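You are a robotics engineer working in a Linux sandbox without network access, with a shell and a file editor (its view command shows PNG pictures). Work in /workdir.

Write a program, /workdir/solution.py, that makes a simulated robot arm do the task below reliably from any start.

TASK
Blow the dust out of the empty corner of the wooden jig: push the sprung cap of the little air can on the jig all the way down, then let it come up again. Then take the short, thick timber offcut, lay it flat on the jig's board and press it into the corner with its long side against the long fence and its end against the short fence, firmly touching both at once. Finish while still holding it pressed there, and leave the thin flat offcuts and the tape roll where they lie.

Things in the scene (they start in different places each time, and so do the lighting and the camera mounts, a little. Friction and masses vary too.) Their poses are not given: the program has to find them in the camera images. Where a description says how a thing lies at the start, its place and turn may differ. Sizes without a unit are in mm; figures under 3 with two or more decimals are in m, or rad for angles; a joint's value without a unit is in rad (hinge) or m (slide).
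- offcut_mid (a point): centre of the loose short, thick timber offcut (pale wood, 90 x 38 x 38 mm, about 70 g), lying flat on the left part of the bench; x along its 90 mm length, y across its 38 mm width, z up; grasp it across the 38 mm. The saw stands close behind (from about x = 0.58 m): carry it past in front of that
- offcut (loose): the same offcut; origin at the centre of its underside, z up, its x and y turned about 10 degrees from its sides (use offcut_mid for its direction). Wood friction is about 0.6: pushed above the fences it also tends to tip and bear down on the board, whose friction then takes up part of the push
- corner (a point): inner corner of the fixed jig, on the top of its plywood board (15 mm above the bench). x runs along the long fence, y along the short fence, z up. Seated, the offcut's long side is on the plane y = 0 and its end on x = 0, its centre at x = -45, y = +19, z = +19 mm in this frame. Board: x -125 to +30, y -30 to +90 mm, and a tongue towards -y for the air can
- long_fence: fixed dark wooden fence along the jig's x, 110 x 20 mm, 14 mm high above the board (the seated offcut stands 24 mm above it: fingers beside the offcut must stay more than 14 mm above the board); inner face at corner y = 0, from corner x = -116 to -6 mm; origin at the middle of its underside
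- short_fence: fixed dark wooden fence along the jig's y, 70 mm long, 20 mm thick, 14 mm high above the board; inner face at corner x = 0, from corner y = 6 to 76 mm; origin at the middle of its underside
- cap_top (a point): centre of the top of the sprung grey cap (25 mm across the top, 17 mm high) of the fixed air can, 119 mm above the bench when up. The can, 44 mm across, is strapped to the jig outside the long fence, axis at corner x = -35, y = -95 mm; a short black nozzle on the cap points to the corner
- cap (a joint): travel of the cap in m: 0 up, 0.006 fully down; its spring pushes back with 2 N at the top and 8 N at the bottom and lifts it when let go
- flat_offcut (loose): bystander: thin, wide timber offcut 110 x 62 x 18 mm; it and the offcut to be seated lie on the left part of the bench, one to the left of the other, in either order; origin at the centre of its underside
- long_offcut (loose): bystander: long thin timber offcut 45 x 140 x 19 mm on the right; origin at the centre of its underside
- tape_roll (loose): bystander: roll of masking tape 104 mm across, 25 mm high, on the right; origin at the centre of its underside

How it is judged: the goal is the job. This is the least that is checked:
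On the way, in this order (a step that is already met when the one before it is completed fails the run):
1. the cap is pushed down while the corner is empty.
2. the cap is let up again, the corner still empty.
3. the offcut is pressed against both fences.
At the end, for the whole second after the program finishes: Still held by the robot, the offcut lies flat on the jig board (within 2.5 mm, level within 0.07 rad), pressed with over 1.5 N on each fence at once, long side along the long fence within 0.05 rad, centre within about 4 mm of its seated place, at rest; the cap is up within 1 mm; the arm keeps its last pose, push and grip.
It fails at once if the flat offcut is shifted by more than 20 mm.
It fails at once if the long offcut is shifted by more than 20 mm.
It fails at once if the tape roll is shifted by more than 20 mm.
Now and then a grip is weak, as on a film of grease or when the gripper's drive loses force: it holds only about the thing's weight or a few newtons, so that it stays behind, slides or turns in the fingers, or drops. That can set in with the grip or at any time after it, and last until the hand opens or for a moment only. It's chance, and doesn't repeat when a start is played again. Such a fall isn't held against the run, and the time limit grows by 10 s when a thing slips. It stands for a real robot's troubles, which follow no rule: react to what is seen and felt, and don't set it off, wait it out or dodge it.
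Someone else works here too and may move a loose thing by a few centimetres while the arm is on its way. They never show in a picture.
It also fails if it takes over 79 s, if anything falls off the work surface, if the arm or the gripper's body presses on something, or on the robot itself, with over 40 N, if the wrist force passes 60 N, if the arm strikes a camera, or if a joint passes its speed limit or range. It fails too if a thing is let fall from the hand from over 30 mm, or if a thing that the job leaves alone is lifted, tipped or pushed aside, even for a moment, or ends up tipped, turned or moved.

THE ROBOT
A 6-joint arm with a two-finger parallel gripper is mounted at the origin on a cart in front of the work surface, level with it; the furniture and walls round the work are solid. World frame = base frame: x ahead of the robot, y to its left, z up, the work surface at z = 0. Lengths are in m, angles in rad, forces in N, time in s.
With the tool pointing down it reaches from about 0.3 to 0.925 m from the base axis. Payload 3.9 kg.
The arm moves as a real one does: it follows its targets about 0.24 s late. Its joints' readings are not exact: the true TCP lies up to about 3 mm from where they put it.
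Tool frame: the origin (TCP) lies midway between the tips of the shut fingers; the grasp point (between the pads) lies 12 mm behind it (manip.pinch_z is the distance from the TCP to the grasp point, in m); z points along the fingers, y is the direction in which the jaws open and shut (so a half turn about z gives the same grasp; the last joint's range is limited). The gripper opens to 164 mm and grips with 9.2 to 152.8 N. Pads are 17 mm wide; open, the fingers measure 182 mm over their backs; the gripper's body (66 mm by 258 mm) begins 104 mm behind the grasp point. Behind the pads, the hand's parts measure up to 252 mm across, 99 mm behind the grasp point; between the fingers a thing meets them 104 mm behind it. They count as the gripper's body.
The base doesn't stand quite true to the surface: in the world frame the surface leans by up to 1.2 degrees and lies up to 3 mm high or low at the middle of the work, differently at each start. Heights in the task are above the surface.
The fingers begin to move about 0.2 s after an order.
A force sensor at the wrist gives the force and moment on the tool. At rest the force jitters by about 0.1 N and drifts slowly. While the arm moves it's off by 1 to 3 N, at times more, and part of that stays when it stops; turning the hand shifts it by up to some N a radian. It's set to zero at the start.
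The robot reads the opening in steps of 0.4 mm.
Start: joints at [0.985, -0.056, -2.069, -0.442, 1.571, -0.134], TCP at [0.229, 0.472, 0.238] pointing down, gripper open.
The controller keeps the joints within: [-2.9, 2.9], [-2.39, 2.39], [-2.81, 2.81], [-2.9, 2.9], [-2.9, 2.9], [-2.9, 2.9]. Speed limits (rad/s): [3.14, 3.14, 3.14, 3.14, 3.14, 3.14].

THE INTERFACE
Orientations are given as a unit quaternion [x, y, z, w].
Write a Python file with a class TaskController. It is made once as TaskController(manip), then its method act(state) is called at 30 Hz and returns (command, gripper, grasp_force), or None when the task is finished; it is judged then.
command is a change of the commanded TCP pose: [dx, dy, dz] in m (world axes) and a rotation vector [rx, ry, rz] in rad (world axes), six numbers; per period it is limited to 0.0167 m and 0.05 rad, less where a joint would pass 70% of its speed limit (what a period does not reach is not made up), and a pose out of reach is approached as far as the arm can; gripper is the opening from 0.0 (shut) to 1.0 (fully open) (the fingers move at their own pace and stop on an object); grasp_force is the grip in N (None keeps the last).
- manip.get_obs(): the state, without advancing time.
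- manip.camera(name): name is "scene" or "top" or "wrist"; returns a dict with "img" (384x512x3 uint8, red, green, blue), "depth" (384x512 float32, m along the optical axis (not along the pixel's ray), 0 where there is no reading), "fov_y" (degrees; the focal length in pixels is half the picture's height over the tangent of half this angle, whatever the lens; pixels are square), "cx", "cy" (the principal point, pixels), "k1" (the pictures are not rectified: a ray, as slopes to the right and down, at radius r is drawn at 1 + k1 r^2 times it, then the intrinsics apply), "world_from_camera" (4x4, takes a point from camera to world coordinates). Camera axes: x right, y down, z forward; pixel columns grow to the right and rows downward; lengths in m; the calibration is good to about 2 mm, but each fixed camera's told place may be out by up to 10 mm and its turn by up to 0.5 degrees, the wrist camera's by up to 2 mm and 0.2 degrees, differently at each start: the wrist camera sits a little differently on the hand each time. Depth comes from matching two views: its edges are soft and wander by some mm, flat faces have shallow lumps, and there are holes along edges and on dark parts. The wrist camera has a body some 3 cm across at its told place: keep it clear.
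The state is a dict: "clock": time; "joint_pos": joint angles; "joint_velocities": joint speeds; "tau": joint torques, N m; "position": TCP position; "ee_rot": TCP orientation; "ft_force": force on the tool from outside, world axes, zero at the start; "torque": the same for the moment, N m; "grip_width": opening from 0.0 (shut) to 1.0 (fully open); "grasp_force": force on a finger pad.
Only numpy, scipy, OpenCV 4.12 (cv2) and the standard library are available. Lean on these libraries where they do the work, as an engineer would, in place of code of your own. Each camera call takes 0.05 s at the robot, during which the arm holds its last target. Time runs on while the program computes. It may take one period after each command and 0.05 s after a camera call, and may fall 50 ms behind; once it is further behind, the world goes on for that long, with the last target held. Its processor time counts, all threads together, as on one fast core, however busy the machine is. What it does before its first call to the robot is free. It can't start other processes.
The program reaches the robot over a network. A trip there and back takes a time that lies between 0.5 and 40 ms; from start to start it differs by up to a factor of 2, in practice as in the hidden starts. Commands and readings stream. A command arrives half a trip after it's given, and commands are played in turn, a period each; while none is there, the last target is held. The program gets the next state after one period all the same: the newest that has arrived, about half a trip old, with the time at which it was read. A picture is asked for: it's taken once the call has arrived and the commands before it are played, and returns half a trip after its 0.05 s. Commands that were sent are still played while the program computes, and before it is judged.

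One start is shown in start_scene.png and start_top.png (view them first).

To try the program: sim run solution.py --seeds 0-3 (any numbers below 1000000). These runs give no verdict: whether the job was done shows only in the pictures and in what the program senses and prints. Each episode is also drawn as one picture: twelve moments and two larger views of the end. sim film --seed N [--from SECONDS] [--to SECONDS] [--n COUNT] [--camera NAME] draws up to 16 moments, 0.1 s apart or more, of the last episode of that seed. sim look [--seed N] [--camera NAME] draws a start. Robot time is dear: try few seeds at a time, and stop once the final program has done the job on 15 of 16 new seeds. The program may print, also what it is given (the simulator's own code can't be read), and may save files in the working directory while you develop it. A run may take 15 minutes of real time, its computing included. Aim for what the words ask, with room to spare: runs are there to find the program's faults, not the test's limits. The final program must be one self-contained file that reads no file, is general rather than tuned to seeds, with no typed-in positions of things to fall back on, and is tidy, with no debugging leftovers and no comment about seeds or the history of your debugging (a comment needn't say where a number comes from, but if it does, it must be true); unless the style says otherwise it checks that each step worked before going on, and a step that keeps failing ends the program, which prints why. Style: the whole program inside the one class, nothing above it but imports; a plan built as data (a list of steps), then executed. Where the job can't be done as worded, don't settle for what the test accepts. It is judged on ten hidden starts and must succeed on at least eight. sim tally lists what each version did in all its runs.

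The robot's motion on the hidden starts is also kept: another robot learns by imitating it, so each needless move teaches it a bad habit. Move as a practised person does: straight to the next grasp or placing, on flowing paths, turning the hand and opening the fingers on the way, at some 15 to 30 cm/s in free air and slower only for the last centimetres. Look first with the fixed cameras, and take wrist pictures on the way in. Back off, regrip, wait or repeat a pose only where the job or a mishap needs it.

View /workdir/start_scene.png

View /workdir/start_top.png

```bash
cd /workdir; ls -la; sim --help; sim run --help; sim look --help; sim film --help; python3 -c "import cv2,scipy,numpy;print(cv2.__version__,scipy.__version__,numpy.__version__)"; nproc; python3 -c "import matplotlib"
```

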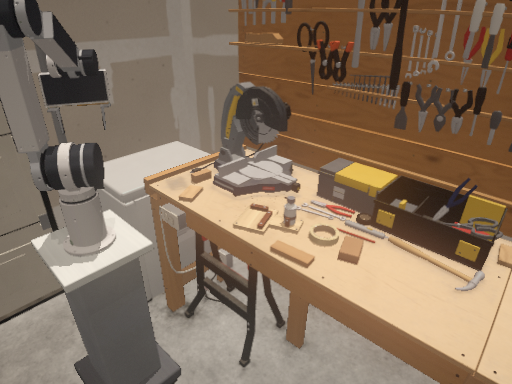

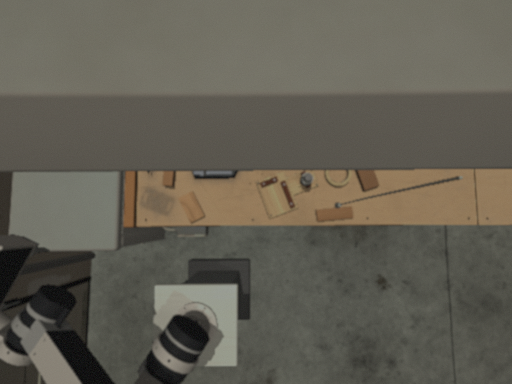

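```text
total 524
drwxr-xr-x  3 agent agent   4096 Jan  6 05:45 .
drwxr-xr-x 23 root  root    4096 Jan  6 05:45 ..
drwxr-xr-x  2 agent agent   4096 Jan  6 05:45 pics
-rw-r--r--  1 agent agent 273944 Jan  1  1970 start_scene.png
-rw-r--r--  1 agent agent 247500 Jan  1  1970 start_top.png
usage: sim [-h] {run,look,film,tally} ...

positional arguments:
  {run,look,film,tally}

options:
  -h, --help            show this help message and exit
usage: sim run [-h] [--seeds SEEDS] [--film] program

positional arguments:
  program

options:
  -h, --help     show this help message and exit
  --seeds SEEDS
  --film
usage: sim look [-h] [--seed SEED] [--camera CAMERA]

options:
  -h, --help       show this help message and exit
  --seed SEED
  --camera CAMERA
usage: sim film [-h] [--seed SEED] [--from START] [--to STOP] [--n N]
                [--camera CAMERA]

options:
  -h, --help       show this help message and exit
  --seed SEED
  --from START
  --to STOP
  --n N
  --camera CAMERA
4.12.0 1.16.1 2.3.5
4
Traceback (most recent call last):
  File "<string>", line 1, in <module>
    import matplotlib
ModuleNotFoundError: No module named 'matplotlib'
```

```bash
cd /workdir; mkdir -p dev data; cat > dev/dump.py <<'E'
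import numpy as np, pickle, os, time
class TaskController:
    def __init__(s, manip):
        s.m=manip
    def act(s, st):
        d={n:s.m.camera(n) for n in ("scene","top","wrist")}
        d['st']=st
        n=len(os.listdir('/workdir/data'))
        pickle.dump(d,open('/workdir/data/start%02d.pkl'%n,'wb'))
        print(n,st, [a for a in dir(s.m) if not a.startswith('_')], s.m.pinch_z)
        for k in ("scene","top","wrist"):
            print(k,{a:b for a,b in d[k].items() if a not in('img','depth')})
        return None
E
time sim run dev/dump.py --seeds 0; ls data pics; sim tally
```

```text
seed 0: ran (1.48 s)
  peaks (forces smoothed over 0.04 s; joint_speed as a share of its limit): {'wrist_N': 0.05, 'joint_speed': 0.0}
  printed:
    0 {'clock': 0.0, 'joint_pos': array([ 0.98477379, -0.05624723, -2.06890923, -0.44136539,  1.5708014 ,
           -0.13427139]), 'joint_velocities': array([ 0.00057605, -0.00077925, -0.00091128, -0.00095462, -0.00121405,
           -0.00013451]), 'tau': array([-8.95801990e-02, -3.14093993e+01,  3.31400189e+01, -7.79380413e+00,
           -1.43792611e-02,  5.63765169e-03]), 'position': array([0.22915981, 0.47220795, 0.23836995]), 'ee_rot': array([ 8.47508581e-01,  5.30781634e-01, -2.28905194e-04,  1.00884763e-04]), 'ft_force': array([0., 0., 0.]), 'torque': array([-5.19305724e-05, -7.30679744e-04,  4.41995776e-04]), 'grasp_force': 0.0, 'grip_width': 0.9994879921979763} ['MotionError', 'camera', 'get_obs', 'pinch_z'] 0.0115
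    scene {'fov_y': 59.48617416509211, 'cx': 250.14425267661994, 'cy': 192.3967364155869, 'k1': -0.06786916399983867, 'world_from_camera': array([[ 0.6978102 , -0.35559652,  0.62178134, -0.28720131],
           [-0.71513072, -0.29665631,  0.63291633, -1.07245801],
           [-0.04060749, -0.88631041, -0.4613078 ,  0.67909739],
           [ 0.        ,  0.        ,  0.        ,  1.        ]])}
    top {'fov_y': 57.070676694640056, 'cx': 262.93605326951825, 'cy': 184.83156218481471, 'k1': 0.034944523411394285, 'world_from_camera': array([[-1.71684369e-04, -9.96469733e-01,  8.39526173e-02,
             4.09172802e-01],
           [-9.99952729e-01,  9.87230624e-04,  9.67294659e-03,
            -2.58309466e-01],
           [-9.72167910e-03, -8.39469881e-02, -9.96422798e-01,
             1.41030467e+00],
           [ 0.00000000e+00,  0.00000000e+00,  0.00000000e+00,
             1.00000000e+00]])}
    wrist {'fov_y': 57.51714220035677, 'cx': 256.2753835430194, 'cy': 193.40886279224347, 'k1': -0.04055267655908349, 'world_from_camera': array([[ 8.99739202e-01, -4.27034372e-01, -9.00611712e-02,
             2.69834917e-01],
           [-4.36427148e-01, -8.80771212e-01, -1.83775452e-01,
             5.31820143e-01],
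           [-8.44852317e-04,  2.04655118e-01, -9.78833780e-01,
             4.71606519e-01],
           [ 0.00000000e+00,  0.00000000e+00,  0.00000000e+00,
             1.00000000e+00]])}
1 run
data:
start00.pkl

pics:
version 1, dev/dump.py: 1 runs, on seeds 0; peak wrist force 0 N, highest fall 0 mm, largest shift of a thing to be left alone 0 mm
The program as it stands hasn't run.

real	0m7.486s
user	0m0.047s
sys	0m0.012s
```

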